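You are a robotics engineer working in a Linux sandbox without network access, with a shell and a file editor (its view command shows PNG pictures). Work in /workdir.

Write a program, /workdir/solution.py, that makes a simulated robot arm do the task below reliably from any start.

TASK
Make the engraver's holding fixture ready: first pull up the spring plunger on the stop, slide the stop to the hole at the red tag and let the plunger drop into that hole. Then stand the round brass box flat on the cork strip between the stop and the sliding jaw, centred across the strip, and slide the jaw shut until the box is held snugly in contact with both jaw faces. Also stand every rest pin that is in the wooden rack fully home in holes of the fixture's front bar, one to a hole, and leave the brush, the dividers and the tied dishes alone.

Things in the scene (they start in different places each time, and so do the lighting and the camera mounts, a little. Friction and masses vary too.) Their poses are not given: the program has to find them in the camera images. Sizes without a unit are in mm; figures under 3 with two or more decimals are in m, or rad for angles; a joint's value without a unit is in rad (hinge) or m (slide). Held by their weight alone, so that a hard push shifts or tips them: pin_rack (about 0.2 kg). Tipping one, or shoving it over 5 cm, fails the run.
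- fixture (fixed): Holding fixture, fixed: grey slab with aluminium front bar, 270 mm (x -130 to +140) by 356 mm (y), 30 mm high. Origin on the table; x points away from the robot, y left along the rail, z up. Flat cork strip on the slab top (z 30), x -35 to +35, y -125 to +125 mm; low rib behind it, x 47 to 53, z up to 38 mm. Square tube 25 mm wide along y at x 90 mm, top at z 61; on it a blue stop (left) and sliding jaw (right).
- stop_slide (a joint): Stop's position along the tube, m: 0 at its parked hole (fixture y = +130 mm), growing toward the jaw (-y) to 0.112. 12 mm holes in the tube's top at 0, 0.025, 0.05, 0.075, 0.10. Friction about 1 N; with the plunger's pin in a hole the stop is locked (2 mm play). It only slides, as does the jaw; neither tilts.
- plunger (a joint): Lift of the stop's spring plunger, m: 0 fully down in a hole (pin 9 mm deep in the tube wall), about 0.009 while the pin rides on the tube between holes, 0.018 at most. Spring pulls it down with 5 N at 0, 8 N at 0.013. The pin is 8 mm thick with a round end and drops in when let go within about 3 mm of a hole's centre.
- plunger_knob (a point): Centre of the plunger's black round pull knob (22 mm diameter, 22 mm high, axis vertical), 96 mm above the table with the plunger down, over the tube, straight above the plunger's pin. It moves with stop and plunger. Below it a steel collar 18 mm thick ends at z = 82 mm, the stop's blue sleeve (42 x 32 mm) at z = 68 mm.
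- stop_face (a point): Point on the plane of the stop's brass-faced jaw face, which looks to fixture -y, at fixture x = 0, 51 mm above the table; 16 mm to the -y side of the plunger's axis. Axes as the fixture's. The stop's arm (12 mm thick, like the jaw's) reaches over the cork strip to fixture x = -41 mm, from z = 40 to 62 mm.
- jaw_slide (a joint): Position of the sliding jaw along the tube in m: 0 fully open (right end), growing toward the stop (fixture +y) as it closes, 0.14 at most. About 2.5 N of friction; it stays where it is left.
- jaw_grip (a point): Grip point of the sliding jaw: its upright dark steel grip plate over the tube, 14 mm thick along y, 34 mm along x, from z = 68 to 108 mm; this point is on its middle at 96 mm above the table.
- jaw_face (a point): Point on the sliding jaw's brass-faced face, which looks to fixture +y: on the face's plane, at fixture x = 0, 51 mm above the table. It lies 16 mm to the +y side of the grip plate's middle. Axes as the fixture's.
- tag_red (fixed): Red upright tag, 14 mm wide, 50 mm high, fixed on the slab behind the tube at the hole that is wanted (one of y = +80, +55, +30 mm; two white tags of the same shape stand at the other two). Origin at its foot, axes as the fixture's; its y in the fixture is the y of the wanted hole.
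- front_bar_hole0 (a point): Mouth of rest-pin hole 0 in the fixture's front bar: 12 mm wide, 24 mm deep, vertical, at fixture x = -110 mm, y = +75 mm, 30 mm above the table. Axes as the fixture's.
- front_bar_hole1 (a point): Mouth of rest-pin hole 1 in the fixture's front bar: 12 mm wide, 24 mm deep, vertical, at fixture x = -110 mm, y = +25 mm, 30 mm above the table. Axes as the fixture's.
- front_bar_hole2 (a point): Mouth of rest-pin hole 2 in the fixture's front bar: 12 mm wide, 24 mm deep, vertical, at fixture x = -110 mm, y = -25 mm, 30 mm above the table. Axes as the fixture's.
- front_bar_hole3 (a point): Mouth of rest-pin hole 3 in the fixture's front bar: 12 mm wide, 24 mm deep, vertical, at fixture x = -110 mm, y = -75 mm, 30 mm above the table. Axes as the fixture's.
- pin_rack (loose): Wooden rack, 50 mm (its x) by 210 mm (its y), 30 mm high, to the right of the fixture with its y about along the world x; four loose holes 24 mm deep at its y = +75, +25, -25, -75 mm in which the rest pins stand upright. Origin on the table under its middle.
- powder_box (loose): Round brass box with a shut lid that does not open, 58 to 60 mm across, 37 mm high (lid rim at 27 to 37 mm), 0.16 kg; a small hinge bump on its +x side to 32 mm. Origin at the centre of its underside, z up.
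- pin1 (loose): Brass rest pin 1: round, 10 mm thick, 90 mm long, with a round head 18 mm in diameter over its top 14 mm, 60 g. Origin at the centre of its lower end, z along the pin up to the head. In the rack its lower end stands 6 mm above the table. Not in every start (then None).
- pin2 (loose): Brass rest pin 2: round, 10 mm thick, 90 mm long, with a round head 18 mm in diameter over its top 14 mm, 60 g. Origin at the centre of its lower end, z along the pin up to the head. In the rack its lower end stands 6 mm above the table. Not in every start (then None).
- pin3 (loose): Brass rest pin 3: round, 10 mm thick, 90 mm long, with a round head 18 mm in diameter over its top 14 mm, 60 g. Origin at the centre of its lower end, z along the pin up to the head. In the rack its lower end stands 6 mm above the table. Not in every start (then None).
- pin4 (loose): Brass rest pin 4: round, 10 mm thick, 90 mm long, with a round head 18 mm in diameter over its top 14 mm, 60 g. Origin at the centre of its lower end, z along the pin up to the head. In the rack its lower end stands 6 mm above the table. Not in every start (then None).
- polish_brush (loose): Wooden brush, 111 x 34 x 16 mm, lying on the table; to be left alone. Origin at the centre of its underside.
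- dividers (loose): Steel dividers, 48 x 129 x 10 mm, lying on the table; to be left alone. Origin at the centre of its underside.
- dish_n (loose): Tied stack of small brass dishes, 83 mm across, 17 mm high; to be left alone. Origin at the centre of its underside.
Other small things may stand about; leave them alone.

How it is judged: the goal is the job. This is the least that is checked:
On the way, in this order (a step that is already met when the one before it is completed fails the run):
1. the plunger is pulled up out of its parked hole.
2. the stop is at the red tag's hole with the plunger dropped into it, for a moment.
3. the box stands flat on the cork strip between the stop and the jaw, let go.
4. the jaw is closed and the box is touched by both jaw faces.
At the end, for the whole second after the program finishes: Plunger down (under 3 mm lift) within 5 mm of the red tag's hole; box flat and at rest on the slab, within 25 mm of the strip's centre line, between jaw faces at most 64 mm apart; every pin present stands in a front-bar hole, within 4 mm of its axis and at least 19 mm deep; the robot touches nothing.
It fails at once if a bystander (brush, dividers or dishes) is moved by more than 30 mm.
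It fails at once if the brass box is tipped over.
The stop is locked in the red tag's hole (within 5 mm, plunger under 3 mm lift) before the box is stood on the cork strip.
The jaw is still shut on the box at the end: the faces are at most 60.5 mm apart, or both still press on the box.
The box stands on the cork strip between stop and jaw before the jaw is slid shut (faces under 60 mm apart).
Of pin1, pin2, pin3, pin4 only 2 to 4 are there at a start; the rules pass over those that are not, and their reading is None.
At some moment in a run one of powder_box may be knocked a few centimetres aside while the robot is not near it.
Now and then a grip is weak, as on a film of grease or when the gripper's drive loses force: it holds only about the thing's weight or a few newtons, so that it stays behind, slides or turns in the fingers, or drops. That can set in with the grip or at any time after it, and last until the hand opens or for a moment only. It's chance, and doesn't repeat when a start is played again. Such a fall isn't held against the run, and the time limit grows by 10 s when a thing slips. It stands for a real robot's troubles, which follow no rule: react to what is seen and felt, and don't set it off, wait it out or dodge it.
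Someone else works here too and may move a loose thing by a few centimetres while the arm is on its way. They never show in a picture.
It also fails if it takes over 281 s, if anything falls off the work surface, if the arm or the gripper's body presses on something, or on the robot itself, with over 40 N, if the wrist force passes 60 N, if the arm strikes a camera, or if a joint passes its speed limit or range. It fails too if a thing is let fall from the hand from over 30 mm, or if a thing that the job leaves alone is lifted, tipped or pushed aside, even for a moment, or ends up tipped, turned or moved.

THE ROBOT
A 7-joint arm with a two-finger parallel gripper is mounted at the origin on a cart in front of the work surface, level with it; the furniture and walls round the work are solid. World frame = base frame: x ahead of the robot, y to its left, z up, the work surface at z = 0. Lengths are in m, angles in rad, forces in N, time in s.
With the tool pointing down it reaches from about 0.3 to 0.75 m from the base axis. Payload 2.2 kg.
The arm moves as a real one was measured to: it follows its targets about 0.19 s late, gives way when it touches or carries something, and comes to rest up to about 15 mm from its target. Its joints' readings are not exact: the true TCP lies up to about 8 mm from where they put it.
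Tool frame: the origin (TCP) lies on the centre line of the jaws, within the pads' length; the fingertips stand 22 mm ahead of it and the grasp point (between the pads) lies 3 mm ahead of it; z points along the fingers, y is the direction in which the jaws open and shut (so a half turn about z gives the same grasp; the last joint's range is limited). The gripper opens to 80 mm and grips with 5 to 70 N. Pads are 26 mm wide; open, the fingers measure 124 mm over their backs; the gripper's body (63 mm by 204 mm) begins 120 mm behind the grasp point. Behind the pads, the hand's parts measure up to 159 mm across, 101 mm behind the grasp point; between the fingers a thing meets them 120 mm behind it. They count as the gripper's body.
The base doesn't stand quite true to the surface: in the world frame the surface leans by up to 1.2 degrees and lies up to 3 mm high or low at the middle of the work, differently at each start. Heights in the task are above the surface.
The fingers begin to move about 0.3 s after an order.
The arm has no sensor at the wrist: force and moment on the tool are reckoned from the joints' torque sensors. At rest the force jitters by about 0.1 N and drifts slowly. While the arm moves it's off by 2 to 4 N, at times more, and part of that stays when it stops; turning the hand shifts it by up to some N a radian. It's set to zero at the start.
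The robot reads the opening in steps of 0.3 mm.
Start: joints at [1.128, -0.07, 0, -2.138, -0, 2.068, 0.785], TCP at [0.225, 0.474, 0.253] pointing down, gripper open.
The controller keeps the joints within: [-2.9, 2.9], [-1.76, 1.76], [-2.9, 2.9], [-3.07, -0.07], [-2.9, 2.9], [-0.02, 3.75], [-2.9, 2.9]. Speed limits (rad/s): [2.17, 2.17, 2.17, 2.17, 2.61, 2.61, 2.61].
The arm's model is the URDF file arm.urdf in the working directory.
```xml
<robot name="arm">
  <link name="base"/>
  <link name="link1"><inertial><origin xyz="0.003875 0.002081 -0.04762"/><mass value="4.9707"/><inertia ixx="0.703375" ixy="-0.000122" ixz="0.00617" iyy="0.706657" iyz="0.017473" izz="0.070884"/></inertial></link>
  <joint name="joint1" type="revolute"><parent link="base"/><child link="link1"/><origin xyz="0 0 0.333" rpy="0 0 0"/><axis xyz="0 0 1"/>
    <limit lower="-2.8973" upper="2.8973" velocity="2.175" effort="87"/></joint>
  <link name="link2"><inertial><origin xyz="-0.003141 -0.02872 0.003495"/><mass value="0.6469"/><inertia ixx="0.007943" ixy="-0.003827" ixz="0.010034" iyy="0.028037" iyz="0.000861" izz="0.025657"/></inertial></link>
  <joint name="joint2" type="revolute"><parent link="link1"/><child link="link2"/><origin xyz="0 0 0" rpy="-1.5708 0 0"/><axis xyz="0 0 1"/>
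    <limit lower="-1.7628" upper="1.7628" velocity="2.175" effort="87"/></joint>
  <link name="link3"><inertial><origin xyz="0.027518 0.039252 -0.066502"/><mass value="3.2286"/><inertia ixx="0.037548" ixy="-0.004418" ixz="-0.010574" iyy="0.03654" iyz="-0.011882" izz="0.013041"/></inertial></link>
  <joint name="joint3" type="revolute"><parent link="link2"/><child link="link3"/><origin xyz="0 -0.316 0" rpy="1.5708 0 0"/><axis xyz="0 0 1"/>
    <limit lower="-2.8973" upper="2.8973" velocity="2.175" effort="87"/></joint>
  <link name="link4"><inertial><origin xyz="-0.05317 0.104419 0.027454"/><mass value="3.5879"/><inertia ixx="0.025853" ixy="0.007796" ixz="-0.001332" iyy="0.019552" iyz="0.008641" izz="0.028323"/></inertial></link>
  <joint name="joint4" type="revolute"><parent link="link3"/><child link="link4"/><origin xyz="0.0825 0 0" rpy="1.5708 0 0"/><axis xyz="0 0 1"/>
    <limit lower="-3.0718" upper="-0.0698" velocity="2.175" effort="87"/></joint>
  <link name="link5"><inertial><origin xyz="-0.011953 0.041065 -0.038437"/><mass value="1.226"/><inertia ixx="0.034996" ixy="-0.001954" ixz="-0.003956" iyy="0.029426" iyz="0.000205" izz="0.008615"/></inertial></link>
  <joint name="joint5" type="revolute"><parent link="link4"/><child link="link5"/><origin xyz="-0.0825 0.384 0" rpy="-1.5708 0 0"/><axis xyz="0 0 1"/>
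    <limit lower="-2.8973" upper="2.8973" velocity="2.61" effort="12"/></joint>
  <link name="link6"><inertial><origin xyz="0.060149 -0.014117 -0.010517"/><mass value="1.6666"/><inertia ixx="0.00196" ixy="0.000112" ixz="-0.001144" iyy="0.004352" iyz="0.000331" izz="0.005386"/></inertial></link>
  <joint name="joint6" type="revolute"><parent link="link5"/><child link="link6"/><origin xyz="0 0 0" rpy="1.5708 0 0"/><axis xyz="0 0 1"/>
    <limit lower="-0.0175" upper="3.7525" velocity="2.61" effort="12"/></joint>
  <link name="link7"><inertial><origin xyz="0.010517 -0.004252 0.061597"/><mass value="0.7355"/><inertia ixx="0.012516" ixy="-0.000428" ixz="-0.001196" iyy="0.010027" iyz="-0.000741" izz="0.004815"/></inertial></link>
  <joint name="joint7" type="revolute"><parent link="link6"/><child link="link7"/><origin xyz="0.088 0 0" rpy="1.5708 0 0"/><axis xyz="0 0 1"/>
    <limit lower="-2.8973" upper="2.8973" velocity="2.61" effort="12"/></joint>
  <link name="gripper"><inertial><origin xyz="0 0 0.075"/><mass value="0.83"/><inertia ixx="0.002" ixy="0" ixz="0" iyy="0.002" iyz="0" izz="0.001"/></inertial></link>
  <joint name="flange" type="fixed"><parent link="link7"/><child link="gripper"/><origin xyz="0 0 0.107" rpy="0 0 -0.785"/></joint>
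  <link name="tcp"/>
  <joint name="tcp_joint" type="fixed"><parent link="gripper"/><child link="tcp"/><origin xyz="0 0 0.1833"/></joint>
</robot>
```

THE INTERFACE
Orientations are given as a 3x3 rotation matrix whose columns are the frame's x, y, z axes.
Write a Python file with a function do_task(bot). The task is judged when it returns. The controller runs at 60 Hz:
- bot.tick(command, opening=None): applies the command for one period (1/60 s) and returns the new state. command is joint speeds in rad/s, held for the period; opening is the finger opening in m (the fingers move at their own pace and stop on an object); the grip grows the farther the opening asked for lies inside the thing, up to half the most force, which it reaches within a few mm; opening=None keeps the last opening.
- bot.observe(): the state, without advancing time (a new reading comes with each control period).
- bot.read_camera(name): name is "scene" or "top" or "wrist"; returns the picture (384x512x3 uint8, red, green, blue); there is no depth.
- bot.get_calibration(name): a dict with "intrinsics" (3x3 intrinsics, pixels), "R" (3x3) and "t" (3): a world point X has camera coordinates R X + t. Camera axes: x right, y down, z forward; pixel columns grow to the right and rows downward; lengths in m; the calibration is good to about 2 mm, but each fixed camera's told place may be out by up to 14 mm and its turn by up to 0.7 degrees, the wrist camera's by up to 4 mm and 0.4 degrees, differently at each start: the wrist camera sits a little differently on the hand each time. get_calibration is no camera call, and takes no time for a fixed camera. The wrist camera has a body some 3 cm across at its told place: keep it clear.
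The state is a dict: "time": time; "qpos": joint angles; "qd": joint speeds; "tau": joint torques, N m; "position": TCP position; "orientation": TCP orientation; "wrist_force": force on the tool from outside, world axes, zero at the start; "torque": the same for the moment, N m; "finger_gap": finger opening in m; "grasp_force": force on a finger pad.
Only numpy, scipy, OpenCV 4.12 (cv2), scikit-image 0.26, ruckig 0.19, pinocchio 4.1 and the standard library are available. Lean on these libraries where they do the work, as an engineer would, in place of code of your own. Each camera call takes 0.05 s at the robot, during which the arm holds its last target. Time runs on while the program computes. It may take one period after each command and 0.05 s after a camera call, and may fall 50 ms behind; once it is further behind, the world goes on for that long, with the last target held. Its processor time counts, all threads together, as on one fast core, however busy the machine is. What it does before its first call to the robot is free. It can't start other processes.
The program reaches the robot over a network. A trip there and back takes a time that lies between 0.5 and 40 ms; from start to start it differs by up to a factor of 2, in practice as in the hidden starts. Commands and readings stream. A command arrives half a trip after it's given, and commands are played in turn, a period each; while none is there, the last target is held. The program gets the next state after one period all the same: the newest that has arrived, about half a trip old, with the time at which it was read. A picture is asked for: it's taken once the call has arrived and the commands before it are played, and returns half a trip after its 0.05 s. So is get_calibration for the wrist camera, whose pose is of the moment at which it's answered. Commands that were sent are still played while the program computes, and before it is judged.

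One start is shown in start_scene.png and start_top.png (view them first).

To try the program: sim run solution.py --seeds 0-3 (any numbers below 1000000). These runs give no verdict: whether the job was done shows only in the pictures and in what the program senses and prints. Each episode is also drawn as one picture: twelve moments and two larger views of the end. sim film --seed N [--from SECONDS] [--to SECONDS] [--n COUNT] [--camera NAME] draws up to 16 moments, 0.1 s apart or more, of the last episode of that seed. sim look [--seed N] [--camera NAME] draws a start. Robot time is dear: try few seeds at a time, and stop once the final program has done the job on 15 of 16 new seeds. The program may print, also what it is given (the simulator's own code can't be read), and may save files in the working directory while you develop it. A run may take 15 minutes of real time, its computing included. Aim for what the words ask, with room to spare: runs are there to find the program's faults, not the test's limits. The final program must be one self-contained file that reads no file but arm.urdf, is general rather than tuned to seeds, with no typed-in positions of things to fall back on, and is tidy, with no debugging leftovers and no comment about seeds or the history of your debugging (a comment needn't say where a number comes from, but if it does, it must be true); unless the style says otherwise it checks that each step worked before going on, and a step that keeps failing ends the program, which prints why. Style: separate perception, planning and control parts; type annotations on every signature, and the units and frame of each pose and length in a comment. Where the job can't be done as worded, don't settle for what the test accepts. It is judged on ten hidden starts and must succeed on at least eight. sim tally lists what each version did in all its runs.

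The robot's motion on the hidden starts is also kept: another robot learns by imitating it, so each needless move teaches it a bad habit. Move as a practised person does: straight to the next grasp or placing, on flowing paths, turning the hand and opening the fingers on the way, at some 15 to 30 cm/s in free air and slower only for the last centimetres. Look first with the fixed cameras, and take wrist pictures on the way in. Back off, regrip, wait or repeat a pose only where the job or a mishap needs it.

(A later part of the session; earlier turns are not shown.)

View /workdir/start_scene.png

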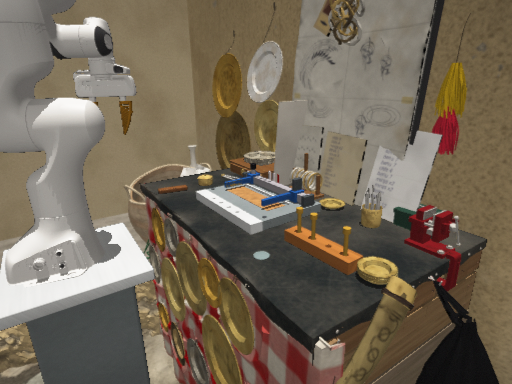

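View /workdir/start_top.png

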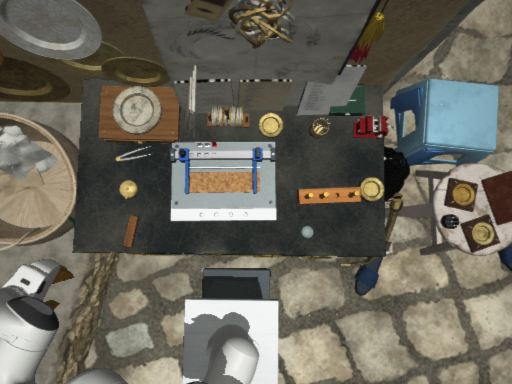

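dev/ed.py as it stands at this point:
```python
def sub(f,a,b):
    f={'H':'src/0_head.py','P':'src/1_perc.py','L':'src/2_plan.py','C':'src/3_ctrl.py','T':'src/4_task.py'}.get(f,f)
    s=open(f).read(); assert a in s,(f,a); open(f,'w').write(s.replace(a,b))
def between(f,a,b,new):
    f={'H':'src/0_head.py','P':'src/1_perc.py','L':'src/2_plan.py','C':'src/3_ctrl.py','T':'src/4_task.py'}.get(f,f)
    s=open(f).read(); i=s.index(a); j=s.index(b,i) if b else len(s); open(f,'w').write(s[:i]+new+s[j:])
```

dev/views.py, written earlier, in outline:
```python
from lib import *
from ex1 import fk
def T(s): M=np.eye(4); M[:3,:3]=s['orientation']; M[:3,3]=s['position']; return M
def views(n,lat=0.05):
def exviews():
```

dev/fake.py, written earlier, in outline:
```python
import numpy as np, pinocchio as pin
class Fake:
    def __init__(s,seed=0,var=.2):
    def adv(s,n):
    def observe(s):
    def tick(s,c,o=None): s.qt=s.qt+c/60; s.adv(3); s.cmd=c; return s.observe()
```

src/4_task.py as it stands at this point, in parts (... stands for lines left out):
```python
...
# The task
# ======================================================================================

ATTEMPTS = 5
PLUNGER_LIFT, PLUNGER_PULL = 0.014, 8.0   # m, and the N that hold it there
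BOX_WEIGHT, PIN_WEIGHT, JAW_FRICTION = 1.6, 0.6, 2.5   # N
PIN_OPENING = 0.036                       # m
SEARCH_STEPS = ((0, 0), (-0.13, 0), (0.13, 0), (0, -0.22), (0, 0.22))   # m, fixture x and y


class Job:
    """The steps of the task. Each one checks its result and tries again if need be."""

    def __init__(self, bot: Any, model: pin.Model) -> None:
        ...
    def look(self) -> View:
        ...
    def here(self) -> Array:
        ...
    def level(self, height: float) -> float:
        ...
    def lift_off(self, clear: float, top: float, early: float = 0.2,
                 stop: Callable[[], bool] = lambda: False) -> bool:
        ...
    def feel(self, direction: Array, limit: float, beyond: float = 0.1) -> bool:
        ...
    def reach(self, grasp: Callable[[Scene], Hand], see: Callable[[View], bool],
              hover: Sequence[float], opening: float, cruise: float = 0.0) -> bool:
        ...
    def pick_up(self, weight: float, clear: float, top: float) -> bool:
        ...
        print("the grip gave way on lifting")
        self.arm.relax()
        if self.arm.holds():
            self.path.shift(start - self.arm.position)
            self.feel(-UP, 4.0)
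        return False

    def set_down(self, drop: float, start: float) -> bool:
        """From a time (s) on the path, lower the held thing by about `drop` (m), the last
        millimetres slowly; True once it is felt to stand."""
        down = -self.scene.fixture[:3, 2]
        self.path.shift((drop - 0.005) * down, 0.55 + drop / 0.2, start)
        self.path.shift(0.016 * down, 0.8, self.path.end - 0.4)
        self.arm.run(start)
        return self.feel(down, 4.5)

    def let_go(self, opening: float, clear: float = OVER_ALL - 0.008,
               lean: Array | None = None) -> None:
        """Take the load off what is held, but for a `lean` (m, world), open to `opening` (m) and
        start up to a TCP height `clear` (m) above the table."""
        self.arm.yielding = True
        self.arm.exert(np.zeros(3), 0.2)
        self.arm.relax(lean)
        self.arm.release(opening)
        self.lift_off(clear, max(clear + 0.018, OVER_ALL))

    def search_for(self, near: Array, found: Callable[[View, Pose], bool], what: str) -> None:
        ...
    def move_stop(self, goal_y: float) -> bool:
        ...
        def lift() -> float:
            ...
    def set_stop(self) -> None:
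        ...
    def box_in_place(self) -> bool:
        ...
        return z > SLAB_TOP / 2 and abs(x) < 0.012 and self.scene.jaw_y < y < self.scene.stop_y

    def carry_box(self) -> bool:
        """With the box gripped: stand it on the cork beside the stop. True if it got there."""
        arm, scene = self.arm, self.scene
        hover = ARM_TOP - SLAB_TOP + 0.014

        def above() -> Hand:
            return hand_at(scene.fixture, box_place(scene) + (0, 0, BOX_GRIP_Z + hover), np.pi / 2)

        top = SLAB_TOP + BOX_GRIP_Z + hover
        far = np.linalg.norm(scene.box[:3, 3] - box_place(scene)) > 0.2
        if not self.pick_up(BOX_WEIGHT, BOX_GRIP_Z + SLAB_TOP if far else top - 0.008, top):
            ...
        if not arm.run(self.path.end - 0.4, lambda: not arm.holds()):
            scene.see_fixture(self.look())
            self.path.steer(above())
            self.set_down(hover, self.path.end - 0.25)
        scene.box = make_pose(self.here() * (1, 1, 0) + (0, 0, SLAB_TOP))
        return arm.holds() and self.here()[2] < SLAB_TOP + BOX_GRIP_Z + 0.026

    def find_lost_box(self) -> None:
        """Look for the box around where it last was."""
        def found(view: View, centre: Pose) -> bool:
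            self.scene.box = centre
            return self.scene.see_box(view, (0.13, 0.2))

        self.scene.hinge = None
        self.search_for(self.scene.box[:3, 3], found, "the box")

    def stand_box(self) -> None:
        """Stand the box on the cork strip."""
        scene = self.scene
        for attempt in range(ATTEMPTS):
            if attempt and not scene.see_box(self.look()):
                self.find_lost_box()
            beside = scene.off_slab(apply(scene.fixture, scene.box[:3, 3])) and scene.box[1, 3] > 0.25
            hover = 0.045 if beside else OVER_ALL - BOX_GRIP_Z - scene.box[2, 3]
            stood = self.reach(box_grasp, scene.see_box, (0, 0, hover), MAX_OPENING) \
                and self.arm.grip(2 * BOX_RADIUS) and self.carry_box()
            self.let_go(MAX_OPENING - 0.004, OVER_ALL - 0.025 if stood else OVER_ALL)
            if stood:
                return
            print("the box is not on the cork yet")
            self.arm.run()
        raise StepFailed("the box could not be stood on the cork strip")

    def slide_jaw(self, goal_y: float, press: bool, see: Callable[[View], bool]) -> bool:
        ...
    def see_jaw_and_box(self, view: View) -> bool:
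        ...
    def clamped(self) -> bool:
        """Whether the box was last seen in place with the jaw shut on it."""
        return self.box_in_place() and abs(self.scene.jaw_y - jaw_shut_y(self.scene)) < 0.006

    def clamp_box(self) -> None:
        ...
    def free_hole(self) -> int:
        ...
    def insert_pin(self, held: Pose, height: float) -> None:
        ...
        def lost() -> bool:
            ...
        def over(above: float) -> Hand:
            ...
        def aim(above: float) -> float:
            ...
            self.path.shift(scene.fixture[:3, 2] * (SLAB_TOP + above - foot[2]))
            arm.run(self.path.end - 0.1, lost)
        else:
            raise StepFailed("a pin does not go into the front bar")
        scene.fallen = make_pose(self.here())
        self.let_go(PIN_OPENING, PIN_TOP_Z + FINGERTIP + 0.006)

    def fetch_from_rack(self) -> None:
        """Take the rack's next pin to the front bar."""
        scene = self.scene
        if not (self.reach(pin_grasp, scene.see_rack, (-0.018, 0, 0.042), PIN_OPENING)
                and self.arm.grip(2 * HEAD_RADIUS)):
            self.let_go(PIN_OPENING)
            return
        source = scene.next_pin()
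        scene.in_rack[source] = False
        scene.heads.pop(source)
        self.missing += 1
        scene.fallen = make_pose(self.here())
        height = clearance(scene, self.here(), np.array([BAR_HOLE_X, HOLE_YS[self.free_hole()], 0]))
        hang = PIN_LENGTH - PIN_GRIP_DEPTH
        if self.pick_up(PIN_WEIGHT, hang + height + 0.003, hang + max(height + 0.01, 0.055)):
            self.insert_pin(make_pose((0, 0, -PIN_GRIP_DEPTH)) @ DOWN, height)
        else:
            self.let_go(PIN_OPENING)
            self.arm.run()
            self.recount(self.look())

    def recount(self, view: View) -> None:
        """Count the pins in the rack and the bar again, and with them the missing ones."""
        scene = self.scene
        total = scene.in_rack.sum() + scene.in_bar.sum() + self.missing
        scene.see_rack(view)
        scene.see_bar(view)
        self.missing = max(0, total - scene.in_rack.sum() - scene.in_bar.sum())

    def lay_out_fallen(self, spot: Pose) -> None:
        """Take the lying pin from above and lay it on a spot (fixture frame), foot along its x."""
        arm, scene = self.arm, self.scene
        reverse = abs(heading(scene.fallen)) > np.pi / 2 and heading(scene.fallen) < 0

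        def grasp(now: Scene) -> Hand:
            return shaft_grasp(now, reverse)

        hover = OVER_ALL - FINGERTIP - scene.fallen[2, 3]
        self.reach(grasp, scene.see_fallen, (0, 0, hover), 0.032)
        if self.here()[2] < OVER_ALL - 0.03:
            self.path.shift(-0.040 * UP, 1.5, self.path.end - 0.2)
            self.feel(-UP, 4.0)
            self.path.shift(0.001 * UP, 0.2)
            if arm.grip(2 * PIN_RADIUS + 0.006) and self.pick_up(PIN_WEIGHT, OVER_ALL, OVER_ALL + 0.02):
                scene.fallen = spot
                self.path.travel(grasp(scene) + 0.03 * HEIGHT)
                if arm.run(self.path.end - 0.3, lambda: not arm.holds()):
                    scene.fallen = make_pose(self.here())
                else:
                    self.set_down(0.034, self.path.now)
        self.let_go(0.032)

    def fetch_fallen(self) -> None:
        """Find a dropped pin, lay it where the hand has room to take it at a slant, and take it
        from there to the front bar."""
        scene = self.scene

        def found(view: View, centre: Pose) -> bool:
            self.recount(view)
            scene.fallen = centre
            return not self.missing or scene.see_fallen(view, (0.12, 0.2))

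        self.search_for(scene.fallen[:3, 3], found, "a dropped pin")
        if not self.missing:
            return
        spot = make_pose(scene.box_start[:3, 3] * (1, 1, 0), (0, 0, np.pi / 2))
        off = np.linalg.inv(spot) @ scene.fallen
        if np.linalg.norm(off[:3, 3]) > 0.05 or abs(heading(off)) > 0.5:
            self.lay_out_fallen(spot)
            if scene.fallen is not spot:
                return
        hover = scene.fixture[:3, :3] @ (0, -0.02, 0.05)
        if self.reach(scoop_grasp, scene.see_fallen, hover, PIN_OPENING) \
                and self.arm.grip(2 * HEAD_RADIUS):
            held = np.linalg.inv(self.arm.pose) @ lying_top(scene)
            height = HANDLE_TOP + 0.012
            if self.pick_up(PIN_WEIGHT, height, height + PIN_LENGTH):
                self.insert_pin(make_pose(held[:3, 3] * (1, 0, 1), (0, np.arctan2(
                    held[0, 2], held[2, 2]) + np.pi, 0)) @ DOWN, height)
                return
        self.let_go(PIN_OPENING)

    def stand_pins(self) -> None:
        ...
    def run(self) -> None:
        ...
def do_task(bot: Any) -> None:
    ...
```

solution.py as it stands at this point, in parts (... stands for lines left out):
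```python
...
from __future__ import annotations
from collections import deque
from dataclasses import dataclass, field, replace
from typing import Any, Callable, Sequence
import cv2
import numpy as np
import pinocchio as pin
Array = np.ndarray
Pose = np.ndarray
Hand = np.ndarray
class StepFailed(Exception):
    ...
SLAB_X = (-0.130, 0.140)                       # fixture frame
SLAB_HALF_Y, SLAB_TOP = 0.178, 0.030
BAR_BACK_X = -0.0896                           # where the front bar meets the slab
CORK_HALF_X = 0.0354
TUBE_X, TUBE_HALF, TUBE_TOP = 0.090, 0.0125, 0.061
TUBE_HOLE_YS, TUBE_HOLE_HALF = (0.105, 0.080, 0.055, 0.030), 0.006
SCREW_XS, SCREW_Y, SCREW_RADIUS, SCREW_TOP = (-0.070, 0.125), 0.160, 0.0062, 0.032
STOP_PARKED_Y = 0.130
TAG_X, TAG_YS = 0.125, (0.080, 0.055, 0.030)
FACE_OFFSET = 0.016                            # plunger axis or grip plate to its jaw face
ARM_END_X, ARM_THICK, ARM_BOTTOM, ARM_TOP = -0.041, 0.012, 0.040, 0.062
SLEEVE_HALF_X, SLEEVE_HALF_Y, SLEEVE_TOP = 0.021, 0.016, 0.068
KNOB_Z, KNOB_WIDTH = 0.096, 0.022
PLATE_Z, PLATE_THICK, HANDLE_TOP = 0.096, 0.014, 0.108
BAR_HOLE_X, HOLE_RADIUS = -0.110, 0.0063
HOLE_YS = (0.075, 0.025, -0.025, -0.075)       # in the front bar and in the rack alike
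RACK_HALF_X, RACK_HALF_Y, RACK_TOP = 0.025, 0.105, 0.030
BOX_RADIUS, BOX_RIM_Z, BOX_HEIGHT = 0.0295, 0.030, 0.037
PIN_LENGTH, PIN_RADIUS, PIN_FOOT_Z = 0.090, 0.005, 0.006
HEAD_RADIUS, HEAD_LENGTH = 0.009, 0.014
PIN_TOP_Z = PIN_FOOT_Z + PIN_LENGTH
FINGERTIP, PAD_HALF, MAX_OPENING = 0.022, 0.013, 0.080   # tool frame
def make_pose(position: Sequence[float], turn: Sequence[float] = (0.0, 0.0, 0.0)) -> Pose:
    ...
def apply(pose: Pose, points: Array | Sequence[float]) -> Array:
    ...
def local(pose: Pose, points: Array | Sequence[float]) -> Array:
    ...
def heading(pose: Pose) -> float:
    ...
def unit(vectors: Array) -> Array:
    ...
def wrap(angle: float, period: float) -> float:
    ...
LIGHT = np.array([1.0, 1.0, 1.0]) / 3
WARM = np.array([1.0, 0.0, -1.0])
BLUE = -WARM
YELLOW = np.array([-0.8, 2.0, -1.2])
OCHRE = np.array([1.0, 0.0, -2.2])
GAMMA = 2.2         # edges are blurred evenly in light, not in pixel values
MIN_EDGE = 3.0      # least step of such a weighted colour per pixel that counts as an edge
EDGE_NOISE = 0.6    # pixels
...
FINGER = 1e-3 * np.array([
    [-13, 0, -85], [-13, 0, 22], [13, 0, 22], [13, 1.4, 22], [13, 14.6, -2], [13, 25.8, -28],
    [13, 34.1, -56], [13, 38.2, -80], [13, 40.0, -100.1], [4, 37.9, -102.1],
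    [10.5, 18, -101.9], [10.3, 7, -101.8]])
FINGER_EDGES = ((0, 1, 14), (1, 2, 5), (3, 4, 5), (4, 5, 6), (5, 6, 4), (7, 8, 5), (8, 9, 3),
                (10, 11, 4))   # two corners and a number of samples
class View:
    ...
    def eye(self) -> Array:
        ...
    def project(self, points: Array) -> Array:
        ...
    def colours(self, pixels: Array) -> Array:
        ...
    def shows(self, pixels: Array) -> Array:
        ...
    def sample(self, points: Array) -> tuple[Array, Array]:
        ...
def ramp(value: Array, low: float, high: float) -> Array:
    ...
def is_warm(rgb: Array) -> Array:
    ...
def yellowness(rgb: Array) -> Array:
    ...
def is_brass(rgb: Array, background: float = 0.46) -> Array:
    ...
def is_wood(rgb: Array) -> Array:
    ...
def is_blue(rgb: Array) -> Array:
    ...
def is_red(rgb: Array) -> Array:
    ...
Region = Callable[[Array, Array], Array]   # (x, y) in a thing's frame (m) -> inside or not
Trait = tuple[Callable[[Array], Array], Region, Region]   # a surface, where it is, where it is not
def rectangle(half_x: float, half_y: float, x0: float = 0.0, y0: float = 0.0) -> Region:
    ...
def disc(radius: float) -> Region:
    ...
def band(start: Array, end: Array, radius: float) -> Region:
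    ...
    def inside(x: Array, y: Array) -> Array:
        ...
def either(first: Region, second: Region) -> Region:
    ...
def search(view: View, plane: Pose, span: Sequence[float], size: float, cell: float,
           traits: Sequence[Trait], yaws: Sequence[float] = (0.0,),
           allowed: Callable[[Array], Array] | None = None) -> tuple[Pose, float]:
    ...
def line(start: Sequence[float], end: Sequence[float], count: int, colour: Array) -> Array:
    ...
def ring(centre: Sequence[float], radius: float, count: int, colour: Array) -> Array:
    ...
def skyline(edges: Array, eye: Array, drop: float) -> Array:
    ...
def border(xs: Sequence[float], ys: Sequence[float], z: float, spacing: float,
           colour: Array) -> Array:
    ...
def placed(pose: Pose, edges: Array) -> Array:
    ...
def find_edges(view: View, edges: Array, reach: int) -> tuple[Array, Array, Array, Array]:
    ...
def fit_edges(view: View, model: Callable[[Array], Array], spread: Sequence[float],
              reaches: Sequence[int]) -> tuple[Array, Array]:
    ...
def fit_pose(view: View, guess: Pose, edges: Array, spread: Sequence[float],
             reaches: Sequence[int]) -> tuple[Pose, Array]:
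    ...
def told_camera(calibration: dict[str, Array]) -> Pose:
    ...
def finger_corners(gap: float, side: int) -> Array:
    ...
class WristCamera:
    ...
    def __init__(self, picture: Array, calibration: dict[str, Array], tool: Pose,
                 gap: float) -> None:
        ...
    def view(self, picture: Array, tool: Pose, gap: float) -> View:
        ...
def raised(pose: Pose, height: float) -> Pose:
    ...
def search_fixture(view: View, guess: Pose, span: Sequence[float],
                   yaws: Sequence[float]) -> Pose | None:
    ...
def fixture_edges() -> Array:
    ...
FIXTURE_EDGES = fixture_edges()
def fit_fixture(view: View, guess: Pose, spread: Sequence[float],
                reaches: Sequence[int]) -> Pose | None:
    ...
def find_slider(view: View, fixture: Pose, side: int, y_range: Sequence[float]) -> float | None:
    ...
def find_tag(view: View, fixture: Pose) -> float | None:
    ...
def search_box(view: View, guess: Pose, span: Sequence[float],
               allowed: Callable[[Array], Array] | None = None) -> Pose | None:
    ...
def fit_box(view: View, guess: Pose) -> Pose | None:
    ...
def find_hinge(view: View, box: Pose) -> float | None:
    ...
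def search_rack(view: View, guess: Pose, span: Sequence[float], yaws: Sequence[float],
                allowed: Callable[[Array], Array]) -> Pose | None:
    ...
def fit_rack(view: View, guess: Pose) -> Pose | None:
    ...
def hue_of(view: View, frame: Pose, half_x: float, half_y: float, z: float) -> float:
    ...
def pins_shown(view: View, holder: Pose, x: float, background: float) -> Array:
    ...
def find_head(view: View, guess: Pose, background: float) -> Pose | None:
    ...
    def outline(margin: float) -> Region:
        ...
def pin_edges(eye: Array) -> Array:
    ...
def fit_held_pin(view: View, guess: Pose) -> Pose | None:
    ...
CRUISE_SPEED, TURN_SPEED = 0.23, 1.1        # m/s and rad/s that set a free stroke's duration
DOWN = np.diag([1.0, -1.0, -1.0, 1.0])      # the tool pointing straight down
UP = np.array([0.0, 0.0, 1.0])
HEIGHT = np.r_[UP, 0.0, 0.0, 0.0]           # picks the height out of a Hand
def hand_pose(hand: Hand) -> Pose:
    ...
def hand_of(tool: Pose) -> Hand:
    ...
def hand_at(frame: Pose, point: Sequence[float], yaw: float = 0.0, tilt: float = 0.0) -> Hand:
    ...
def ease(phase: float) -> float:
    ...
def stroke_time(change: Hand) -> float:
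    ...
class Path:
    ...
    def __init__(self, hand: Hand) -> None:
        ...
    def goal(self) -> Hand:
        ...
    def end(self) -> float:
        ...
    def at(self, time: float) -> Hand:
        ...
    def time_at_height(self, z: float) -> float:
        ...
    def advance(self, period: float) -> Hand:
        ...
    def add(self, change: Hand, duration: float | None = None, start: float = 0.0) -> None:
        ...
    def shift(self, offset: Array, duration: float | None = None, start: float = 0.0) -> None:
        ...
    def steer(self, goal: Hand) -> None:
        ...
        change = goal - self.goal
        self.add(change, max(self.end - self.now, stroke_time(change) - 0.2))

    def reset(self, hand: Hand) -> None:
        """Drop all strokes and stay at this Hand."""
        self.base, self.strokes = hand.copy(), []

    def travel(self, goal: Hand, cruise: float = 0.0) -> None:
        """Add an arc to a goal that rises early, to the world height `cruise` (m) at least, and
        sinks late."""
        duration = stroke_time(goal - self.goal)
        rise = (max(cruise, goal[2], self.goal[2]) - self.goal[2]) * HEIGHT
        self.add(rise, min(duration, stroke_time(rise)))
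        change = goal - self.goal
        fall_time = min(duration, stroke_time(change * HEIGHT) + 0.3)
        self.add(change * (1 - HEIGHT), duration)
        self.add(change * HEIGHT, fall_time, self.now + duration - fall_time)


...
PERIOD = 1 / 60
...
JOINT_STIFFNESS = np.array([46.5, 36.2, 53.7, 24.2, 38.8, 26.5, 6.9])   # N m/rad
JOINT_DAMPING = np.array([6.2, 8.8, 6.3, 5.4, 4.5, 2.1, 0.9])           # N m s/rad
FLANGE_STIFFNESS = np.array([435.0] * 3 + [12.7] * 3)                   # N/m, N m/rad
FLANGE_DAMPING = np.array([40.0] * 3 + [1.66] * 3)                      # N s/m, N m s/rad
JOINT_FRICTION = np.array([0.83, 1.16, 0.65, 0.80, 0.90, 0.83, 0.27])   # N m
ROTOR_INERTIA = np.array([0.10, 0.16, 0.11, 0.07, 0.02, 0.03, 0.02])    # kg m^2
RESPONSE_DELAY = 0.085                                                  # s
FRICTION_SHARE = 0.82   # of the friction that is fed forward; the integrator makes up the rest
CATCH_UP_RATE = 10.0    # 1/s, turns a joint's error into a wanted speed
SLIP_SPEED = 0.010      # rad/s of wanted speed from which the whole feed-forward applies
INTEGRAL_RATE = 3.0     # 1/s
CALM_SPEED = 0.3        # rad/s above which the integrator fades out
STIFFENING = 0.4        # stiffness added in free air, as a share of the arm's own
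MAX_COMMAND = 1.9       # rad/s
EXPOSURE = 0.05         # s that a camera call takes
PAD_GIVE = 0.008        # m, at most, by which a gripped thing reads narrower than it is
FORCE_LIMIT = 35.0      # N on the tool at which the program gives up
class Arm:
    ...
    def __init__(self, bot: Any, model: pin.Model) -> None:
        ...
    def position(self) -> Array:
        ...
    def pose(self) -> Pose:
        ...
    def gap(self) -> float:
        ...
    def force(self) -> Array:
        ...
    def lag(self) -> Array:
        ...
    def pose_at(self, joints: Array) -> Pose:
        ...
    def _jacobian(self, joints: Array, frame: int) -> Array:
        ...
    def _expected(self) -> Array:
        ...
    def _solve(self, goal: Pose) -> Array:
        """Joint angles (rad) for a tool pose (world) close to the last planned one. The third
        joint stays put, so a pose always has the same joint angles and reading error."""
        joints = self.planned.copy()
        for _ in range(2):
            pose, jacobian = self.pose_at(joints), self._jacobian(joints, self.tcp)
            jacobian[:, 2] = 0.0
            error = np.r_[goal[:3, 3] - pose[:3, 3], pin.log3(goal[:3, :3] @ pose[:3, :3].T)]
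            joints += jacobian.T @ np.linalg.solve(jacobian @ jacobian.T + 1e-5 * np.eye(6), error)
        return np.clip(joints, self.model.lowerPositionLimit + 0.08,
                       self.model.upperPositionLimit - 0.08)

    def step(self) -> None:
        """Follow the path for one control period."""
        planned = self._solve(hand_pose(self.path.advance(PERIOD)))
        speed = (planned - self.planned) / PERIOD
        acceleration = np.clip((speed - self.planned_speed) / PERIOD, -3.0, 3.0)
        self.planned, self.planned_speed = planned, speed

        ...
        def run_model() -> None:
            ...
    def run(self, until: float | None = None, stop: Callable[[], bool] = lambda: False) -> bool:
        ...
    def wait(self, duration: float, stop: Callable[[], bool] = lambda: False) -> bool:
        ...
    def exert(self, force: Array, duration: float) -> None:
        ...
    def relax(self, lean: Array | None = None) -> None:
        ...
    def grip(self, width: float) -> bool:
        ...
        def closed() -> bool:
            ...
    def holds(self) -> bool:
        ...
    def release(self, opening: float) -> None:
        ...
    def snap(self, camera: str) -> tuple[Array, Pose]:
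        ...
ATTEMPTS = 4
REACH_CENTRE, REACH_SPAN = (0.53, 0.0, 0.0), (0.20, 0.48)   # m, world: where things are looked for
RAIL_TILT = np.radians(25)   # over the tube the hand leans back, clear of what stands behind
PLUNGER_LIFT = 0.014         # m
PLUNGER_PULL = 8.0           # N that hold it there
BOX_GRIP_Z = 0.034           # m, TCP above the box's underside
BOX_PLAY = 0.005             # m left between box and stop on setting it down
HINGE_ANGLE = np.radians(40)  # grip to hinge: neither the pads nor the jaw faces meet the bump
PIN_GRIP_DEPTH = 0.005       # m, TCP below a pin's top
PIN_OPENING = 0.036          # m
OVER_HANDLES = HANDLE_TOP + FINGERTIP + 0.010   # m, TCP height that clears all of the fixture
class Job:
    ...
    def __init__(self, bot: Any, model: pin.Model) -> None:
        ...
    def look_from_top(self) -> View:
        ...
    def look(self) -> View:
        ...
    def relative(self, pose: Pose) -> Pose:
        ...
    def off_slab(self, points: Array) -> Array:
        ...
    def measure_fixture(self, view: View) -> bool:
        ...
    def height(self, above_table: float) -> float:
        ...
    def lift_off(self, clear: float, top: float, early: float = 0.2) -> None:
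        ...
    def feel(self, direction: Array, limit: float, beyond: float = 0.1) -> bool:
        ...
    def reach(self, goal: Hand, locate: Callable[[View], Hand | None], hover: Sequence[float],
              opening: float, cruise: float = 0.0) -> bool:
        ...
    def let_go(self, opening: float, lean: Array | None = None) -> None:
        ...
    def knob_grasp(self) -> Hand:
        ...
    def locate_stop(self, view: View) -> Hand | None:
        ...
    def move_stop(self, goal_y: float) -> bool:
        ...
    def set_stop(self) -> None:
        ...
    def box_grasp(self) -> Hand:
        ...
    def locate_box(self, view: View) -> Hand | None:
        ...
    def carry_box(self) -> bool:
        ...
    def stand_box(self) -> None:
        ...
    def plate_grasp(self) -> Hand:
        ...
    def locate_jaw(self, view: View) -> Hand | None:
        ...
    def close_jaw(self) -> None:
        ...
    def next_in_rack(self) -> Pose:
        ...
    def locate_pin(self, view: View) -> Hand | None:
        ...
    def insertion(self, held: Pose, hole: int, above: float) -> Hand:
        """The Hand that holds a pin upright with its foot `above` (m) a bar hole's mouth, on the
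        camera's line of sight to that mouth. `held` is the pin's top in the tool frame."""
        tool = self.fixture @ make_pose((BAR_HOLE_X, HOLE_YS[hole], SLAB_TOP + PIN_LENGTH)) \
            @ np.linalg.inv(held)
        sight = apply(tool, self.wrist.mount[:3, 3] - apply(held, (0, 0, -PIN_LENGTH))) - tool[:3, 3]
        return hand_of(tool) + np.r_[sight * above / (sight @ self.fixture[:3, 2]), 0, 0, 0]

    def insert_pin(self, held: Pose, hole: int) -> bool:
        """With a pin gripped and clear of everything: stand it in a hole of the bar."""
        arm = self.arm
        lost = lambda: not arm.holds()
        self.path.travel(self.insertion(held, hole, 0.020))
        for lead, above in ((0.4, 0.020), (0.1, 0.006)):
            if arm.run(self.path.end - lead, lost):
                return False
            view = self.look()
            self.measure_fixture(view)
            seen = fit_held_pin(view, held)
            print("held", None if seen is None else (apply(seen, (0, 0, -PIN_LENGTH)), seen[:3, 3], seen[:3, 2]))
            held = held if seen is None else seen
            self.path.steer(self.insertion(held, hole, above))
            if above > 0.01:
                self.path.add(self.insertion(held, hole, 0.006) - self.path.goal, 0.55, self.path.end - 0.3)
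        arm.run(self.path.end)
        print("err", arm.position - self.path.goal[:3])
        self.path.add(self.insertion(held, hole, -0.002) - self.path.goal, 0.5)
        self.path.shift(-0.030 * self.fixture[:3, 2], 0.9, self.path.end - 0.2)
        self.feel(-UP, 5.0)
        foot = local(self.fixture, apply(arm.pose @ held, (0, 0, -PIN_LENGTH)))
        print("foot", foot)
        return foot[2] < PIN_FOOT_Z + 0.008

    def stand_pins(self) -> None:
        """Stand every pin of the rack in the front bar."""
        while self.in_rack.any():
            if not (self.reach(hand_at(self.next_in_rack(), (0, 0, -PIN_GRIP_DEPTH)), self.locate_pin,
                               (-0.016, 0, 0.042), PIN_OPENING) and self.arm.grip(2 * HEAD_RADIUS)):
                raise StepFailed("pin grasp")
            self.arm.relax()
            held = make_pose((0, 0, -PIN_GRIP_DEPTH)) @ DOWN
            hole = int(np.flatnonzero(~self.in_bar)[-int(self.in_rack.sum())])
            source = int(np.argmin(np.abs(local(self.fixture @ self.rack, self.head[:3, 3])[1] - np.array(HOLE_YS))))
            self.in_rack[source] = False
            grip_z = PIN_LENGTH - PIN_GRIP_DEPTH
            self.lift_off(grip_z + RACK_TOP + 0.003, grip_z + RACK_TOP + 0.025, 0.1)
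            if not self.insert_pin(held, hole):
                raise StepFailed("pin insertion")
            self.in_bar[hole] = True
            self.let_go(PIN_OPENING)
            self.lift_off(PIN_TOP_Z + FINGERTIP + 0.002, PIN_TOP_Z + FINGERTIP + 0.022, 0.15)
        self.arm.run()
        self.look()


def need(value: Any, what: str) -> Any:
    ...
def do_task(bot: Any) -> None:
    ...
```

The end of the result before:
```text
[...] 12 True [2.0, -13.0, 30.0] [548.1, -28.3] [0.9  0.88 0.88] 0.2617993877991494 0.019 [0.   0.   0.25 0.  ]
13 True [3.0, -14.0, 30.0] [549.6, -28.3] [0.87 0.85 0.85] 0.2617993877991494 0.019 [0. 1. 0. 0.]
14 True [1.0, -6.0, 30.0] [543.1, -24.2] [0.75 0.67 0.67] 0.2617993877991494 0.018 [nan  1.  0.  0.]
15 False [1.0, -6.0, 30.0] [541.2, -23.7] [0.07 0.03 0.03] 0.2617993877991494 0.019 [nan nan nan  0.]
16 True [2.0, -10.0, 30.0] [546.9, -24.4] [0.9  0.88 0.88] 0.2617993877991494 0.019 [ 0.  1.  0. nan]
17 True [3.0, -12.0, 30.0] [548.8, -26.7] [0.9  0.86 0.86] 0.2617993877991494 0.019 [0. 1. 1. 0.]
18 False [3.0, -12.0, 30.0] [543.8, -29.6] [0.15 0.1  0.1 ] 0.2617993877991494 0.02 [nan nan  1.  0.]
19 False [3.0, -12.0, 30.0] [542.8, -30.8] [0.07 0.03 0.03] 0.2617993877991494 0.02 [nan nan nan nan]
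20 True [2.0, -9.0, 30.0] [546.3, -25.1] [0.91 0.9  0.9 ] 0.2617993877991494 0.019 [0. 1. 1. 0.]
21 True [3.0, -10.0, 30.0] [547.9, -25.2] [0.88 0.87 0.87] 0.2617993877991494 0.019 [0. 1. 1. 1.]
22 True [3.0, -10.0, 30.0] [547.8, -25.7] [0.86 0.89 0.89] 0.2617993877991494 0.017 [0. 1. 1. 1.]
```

```bash
cd /workdir; PYTHONPATH=dev:$PYTHONPATH python - <<'E'
from ed import *
sub('L','''    def travel(self''','''    def brake(self) -> None:
        """Drop all strokes and come smoothly to rest, as in the second half of a stroke."""
        duration, hand = 0.6, self.at(self.now)
        change = (self.at(self.now + 0.001) - hand) / 0.001 * duration / 1.875
        self.base, self.strokes = hand - change / 2, [(self.now - duration / 2, duration, change)]

    def travel(self''')
between('L',"def shaft_grasp","def scoop_grasp",'''def out_of_turn(scene: Scene) -> bool:
    """Whether the last joint cannot point the tool's x axis along the lying pin."""
    pose = scene.fixture @ scene.fallen
    return not np.arctan2(pose[1, 3], pose[0, 3]) - 1.85 < heading(pose) < 2.6


def shaft_grasp(scene: Scene) -> Hand:
    """From straight above on a lying pin's middle, the fingertips just over what it lies on."""
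    return hand_at(scene.fixture @ scene.fallen, (-0.005, 0, FINGERTIP + 0.006),
                   np.pi * out_of_turn(scene))


def scoop_spot(scene: Scene) -> Pose:
    """Where a pin has to lie (fixture frame) for the slanted hand to have room."""
    return make_pose(scene.box_start[:3, 3] * (1, 1, 0), (0, 0, np.radians(85)))


''')
between('L',"def lying_top","def clearance",'''def scooped(scene: Scene) -> Pose:
    """Pose in the tool frame of a pin's top after `scoop_grasp`, with z from foot to head."""
    slope = (HEAD_RADIUS - PIN_RADIUS) / (PIN_LENGTH - HEAD_LENGTH)
    top = make_pose((-PIN_LENGTH / 2, 0, HEAD_RADIUS), (0, slope - np.pi / 2, 0))
    return np.linalg.inv(hand_pose(scoop_grasp(scene))) @ scene.fixture @ scene.fallen @ top


def insertion(scene: Scene, held: Pose, eye: Array, place: Pose, above: float) -> Hand:
    """Holds a pin upright with its foot `above` (m) a hole's mouth, `place` (fixture frame).
    `held`, the pin's top, and the camera's place `eye` (m) are in the tool frame. Near the hole
    the foot is on the camera's line of sight to it: along that line it meets the hole even if
    its distance from the camera was misjudged."""
    tool = scene.fixture @ raised(place, PIN_LENGTH) @ np.linalg.inv(held)
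    up = scene.fixture[:3, 2]
    sight = tool[:3, :3] @ (eye - apply(held, (0, 0, -PIN_LENGTH)))
    aside = sight / (sight @ up) - up
    offset = above * up + aside * np.clip(above, -0.0006 / np.linalg.norm(aside), PIN_HOVER)
    return hand_of(tool) + np.r_[offset, 0, 0, 0]


''')
sub('L',"SCOOP_TILT = ","PIN_HOVER = 0.022              # m from a pin's foot to the bar, where the way in starts\nSCOOP_TILT = ")
sub('L',"OVER_ALL =","SCOOP_YAW = np.radians(-40)    # at the bar the slanted hand leans to the free right side\nOVER_ALL =")
sub('T','''    def set_down(self''','''    def carry(self, lead: float) -> bool:
        """Follow the path until `lead` (s) before its end; stop and return False if the thing in
        the hand is lost."""
        if self.arm.holds() and not self.arm.run(self.path.end - lead, lambda: not self.arm.holds()):
            return True
        print("the thing has slipped out of the hand")
        self.path.brake()
        self.arm.run()
        return False

    def set_down(self''')
between('T',"        def above() -> Hand:","    def find_lost_box",'''        def above(play: float) -> Hand:
            return hand_at(scene.fixture, box_place(scene) + (0, -play, BOX_GRIP_Z + hover), np.pi / 2)

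        top = SLAB_TOP + BOX_GRIP_Z + hover
        far = np.linalg.norm(scene.box[:3, 3] - box_place(scene)) > 0.2
        if not self.pick_up(BOX_WEIGHT, BOX_GRIP_Z + SLAB_TOP if far else top - 0.008, top):
            return False
        for play in (0.0, 0.008, 0.018):   # further from the stop if the box lands on its arm
            self.path.travel(above(play))
            if not self.carry(0.4):
                scene.box = make_pose(self.here() * (1, 1, 0))
                return False
            scene.see_fixture(self.look())
            self.path.steer(above(play))
            self.set_down(hover, self.path.end - 0.25)
            if self.here()[2] < SLAB_TOP + BOX_GRIP_Z + 0.026:
                scene.box = make_pose(self.here() * (1, 1, 0) + (0, 0, SLAB_TOP))
                return True
        raise StepFailed("something is in the way of the box")

''')
between('T',"    def insert_pin","    def fetch_from_rack",'''    def insert_pin(self, gripped: Pose, height: float, yaw: float = 0.0) -> None:
        """Carry a lifted pin, its foot `height` (m) above the table, and stand it in the front
        bar with the hand turned by `yaw` (rad). `gripped` is its top's pose in the tool frame."""
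        arm, scene, hole, held = self.arm, self.scene, self.free_hole(), gripped
        place = mouth = make_pose((BAR_HOLE_X, HOLE_YS[hole], SLAB_TOP), (0, 0, yaw))

        def over(above: float) -> Hand:
            return insertion(scene, held, self.eye, place, above)

        def aim(above: float) -> float:
            """Steer by a picture of pin and hole; return the size of the correction (m)."""
            nonlocal held
            view = self.look()
            scene.see_fixture(view)
            seen = fit_held_pin(view, gripped)
            held = held if seen is None else seen
            change = over(above) - self.path.goal
            self.path.steer(over(above))
            return float(np.linalg.norm(change[:2]))

        above = max(PIN_HOVER, height - SLAB_TOP)
        self.path.travel(over(above))
        for probe in HOLE_PROBES:
            place = mouth @ make_pose((*probe, 0.0))
            if not self.carry(0.4):
                break
            aim(above)
            self.path.add(over(0.008) - self.path.goal, None, self.path.end - 0.35)
            for lead in (0.15, 0.0, 0.0):
                if not self.carry(lead) or aim(0.008) < 0.002:
                    break
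            if not arm.holds():
                break
            self.path.add(over(-0.002) - self.path.goal, 0.55, self.path.end - 0.2)
            self.set_down(SLAB_TOP - PIN_FOOT_Z - 0.002, self.path.end - 0.2)
            foot = local(scene.fixture, apply(arm.pose @ held, (0, 0, -PIN_LENGTH)))
            if foot[2] < PIN_FOOT_Z + 0.012:
                scene.in_bar[hole] = True
                self.missing -= 1
                break
            print("the pin has not gone into its hole yet")
            above = 0.012
            self.path.shift(scene.fixture[:3, 2] * (SLAB_TOP + above - foot[2]))
            self.carry(-0.1)
        else:
            raise StepFailed("a pin does not go into the front bar")
        scene.fallen = make_pose(self.here())
        self.let_go(PIN_OPENING, PIN_TOP_Z + FINGERTIP + 0.006)

''')
sub('T',"SEARCH_STEPS =","HOLE_PROBES = 0.0012 * np.array([(0, 0), (0, 0), (1, 0), (-1, 0), (0, 1), (0, -1)])   # m\nSEARCH_STEPS =")
between('T',"    def lay_out_fallen","    def fetch_fallen",'''    def lay_out_fallen(self) -> bool:
        """Take the lying pin from above and lay it on the spot for scooping; True if it is there."""
        arm, scene = self.arm, self.scene
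        hover = OVER_ALL - FINGERTIP - scene.fallen[2, 3]
        self.reach(shaft_grasp, scene.see_fallen, (0, 0, hover), 0.032, OVER_ALL)
        laid = reverse = out_of_turn(scene)
        if self.here()[2] < OVER_ALL - 0.03:
            self.path.shift(-0.040 * UP, 1.6, self.path.end - 0.2)
            self.feel(-UP, 4.0)
            self.path.shift(0.001 * UP, 0.2)
        laid = arm.grip(2 * PIN_RADIUS) and self.pick_up(PIN_WEIGHT, OVER_ALL, OVER_ALL + 0.02)
        if laid:
            # A pin that is held the other way round can be turned only part of the way.
            spot = scoop_spot(scene) @ make_pose((0, 0, 0), (0, 0, 0.6 * reverse))
            self.path.travel(hand_at(scene.fixture @ spot, (0, 0, FINGERTIP + 0.03), np.pi * reverse))
            laid = self.carry(0.3)
            scene.fallen = spot if laid else make_pose(self.here())
        if laid:
            self.set_down(0.028, self.path.now)
        self.let_go(0.032, 0.07 if laid else OVER_ALL)
        return laid

'''.replace("laid = reverse = ","reverse = "))
between('T',"        spot = make_pose(scene.box_start","    def stand_pins",'''        for _ in range(2):
            off = np.linalg.inv(scoop_spot(scene)) @ scene.fallen
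            if np.linalg.norm(off[:3, 3]) < 0.05 and abs(heading(off)) < 0.35:
                break
            if not self.lay_out_fallen():
                return
        height = HANDLE_TOP + 0.012
        if self.reach(scoop_grasp, scene.see_fallen, (0, -0.01, 0.05), PIN_OPENING) \\
                and self.arm.grip(2 * HEAD_RADIUS) \\
                and self.pick_up(PIN_WEIGHT, height, height + PIN_LENGTH):
            self.insert_pin(scooped(scene), height, SCOOP_YAW)
        else:
            self.let_go(PIN_OPENING)

''')
sub('T','''return self.box_in_place() and abs(self.scene.jaw_y - jaw_shut_y(self.scene)) < 0.006''','''return self.box_in_place() and -0.003 < self.scene.jaw_y - jaw_shut_y(self.scene) < 0.006''')
sub('T',"self.lift_off(clear, max(clear + 0.018, OVER_ALL))","self.lift_off(clear, clear + 0.018)")
sub('T',"OVER_ALL - 0.025 if stood else OVER_ALL","OVER_ALL - 0.012 if stood else OVER_ALL")
sub('T',"if attempt and not scene.see_box(self.look()):","if attempt and not scene.see_box(self.look(), (0.1, 0.1)):")
E
cat > dev/kin.py <<'E'
import sys; sys.path.insert(0,'dev')
from views import *; from fake import Fake
V=views('r22194935'); s=S.Scene(V[0]); eye=np.array([.076,-.018,-.164])
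for fx,fy in ((.5,-.03),(.56,.07)):
  s.fixture=S.make_pose((fx,fy,0)); s.box_start=S.make_pose((.51-fx,.38-fy,0))
  for hd,hole in((-2.5,0),(2.5,3),(-1.9,1)):
    b=Fake(0,0); a=S.Arm(b,b.m); s.fallen=S.make_pose((-.1,-.22,0),(0,0,hd)); rv=S.out_of_turn(s)
    def go(n,h):
        a.path.travel(h); Q=[]; a.run(None,lambda:Q.append(np.r_[b.q,b.v]) and False); a.wait(.3); Q=np.array(Q); print(' ',n,b.q,'vmax %.2f err %.1f'%(abs(Q[:,7:]).max(),1e3*np.linalg.norm(a.position-h[:3])),'q4min %.2f q6 %.2f..%.2f'%(Q[:,3].min(),Q[:,5].min(),Q[:,5].max()))
    print(fx,fy,hd,rv); go('look',S.lookout(s,np.array([-.23,-.1,0]),eye)); go('shaft',S.shaft_grasp(s)); spot=S.scoop_spot(s)@S.make_pose((0,0,0),(0,0,.6*rv)); go('lay',S.hand_at(s.fixture@spot,(0,0,.05),np.pi*rv))
    s.fallen=S.scoop_spot(s); go('scoop',S.scoop_grasp(s)); go('up',a.path.goal+.18*S.HEIGHT); pl=S.make_pose((-.11,S.HOLE_YS[hole],.03),(0,0,S.SCOOP_YAW))
    go('over',S.insertion(s,S.scooped(s),eye,pl,.09)); go('in',S.insertion(s,S.scooped(s),eye,pl,-.024))
print(S.scooped(s),a.path.goal)
E
python dev/kin.py
```

```text
0.5 -0.03 -2.5 True
  look [-0.4  -0.62 -0.   -2.79  0.    2.17  0.39] vmax 1.11 err 0.5 q4min -2.80 q6 1.93..2.17
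  shaft [-0.55  0.2  -0.   -2.49  0.    2.69 -0.41] vmax 1.06 err 0.8 q4min -2.79 q6 2.17..2.69
  lay [ 0.64  0.51  0.   -1.88  0.    2.4   2.48] vmax 1.66 err 0.1 q4min -2.60 q6 2.40..2.69
  scoop [ 0.14  0.84 -0.   -1.79 -1.85  3.67  1.5 ] vmax 1.86 err 84.5 q4min -2.28 q6 2.40..3.69
  up [ 0.18  0.51  0.   -1.74 -2.13  3.67  1.97] vmax 0.73 err 121.1 q4min -1.81 q6 3.67..3.67
  over [ 0.3   0.06 -0.03 -1.84 -0.74  3.63  0.84] vmax 1.93 err 622.7 q4min -1.89 q6 3.63..3.67
  in [ 2.54  1.41  0.01 -0.47 -2.59  3.66  2.56] vmax 1.99 err 1232.1 q4min -1.84 q6 3.63..3.67
0.5 -0.03 2.5 False
  look [-0.4  -0.62 -0.   -2.79  0.    2.17  0.39] vmax 1.11 err 0.5 q4min -2.80 q6 1.93..2.17
  shaft [-0.56  0.2  -0.   -2.48  0.    2.68 -2.28] vmax 1.90 err 0.4 q4min -2.79 q6 2.17..2.68
  lay [ 0.64  0.52  0.   -1.88  0.    2.4  -0.06] vmax 1.29 err 0.2 q4min -2.60 q6 2.40..2.68
  scoop [ 0.37  0.49 -0.   -2.18  1.53  2.43 -1.68] vmax 1.89 err 13.2 q4min -2.18 q6 2.40..2.68
  up [ 0.38  0.08 -0.   -2.26  1.14  2.37 -1.17] vmax 0.72 err 1.4 q4min -2.26 q6 2.37..2.47
  over [-0.42  0.36  0.   -1.74  0.18  1.38  1.03] vmax 1.91 err 0.4 q4min -2.53 q6 1.38..2.65
  in [-0.41  0.44  0.   -1.93  0.19  1.65  0.99] vmax 0.54 err 0.4 q4min -1.93 q6 1.38..1.65
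0.5 -0.03 -1.9 False
  look [-0.4  -0.62 -0.   -2.79  0.    2.17  0.39] vmax 1.11 err 0.5 q4min -2.80 q6 1.93..2.17
  shaft [-0.55  0.19 -0.   -2.5   0.    2.69  2.14] vmax 1.64 err 0.5 q4min -2.79 q6 2.17..2.69
  lay [ 0.64  0.51  0.   -1.88  0.    2.4  -0.06] vmax 1.18 err 0.2 q4min -2.60 q6 2.40..2.69
  scoop [ 0.37  0.49 -0.   -2.18  1.53  2.43 -1.68] vmax 1.89 err 13.3 q4min -2.18 q6 2.40..2.68
  up [ 0.38  0.08 -0.   -2.26  1.14  2.37 -1.17] vmax 0.72 err 1.4 q4min -2.26 q6 2.37..2.47
  over [-0.27  0.25 -0.   -1.9   0.28  1.47  1.15] vmax 1.91 err 0.5 q4min -2.50 q6 1.47..2.67
  in [-0.24  0.36 -0.   -2.07  0.3   1.74  1.08] vmax 0.54 err 0.3 q4min -2.07 q6 1.47..1.73
0.56 0.07 -2.5 True
  look [-0.08 -0.49 -0.   -2.69  0.    2.2   0.7 ] vmax 0.90 err 0.5 q4min -2.69 q6 2.02..2.20
  shaft [-0.31  0.23 -0.   -2.44  0.    2.67 -0.17] vmax 1.09 err 0.7 q4min -2.69 q6 2.20..2.67
  lay [ 0.64  0.51 -0.   -1.88  0.    2.4   2.48] vmax 1.74 err 0.1 q4min -2.48 q6 2.40..2.67
  scoop [ 0.14  0.84 -0.   -1.79 -1.85  3.67  1.5 ] vmax 1.86 err 84.4 q4min -2.28 q6 2.40..3.69
  up [ 0.18  0.51  0.   -1.74 -2.13  3.67  1.97] vmax 0.73 err 121.1 q4min -1.81 q6 3.67..3.67
  over [ 2.27  1.21  0.02 -0.64 -2.82  3.59  2.81] vmax 1.97 err 1219.4 q4min -1.83 q6 3.56..3.67
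  in [ 2.81  1.68  0.   -0.15 -2.82  3.67  2.81] vmax 1.96 err 1292.1 q4min -0.62 q6 3.60..3.69
0.56 0.07 2.5 False
  look [-0.08 -0.49 -0.   -2.69  0.    2.2   0.7 ] vmax 0.90 err 0.5 q4min -2.69 q6 2.02..2.20
  shaft [-0.32  0.23 -0.   -2.44  0.    2.67 -2.04] vmax 1.90 err 0.4 q4min -2.69 q6 2.20..2.67
  lay [ 0.64  0.52 -0.   -1.88  0.    2.4  -0.06] vmax 1.30 err 0.1 q4min -2.48 q6 2.40..2.67
  scoop [ 0.37  0.49 -0.   -2.18  1.53  2.43 -1.68] vmax 1.89 err 13.1 q4min -2.18 q6 2.40..2.68
  up [ 0.38  0.08 -0.   -2.26  1.14  2.37 -1.17] vmax 0.72 err 1.4 q4min -2.26 q6 2.37..2.47
  over [-0.25  0.43 -0.   -1.64  0.3   1.39  1.19] vmax 1.91 err 0.6 q4min -2.45 q6 1.39..2.66
  in [-0.22  0.5  -0.   -1.83  0.31  1.65  1.12] vmax 0.52 err 0.3 q4min -1.83 q6 1.39..1.65
0.56 0.07 -1.9 False
  look [-0.08 -0.49 -0.   -2.69  0.    2.2   0.7 ] vmax 0.90 err 0.5 q4min -2.69 q6 2.02..2.20
  shaft [-0.3   0.22 -0.   -2.45  0.    2.67  2.38] vmax 1.57 err 0.5 q4min -2.69 q6 2.20..2.67
  lay [ 0.64  0.51 -0.   -1.88  0.    2.4  -0.06] vmax 1.34 err 0.1 q4min -2.49 q6 2.40..2.67
  scoop [ 0.37  0.49 -0.   -2.18  1.53  2.43 -1.68] vmax 1.89 err 13.2 q4min -2.18 q6 2.40..2.68
  up [ 0.38  0.08 -0.   -2.26  1.14  2.37 -1.17] vmax 0.72 err 1.4 q4min -2.26 q6 2.37..2.47
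  over [-0.09  0.37  0.   -1.73  0.39  1.47  1.3 ] vmax 1.91 err 1.4 q4min -2.43 q6 1.47..2.68
  in [-0.06  0.47  0.   -1.9   0.42  1.72  1.22] vmax 0.51 err 0.2 q4min -1.90 q6 1.47..1.72
[[ 0.74 -0.   -0.67 -0.01]
 [-0.   -1.   -0.   -0.  ]
 [-0.67 -0.   -0.74  0.01]
 [ 0.    0.    0.    1.  ]] [ 0.46  0.08  0.09  0.    0.73 -0.7 ]
```

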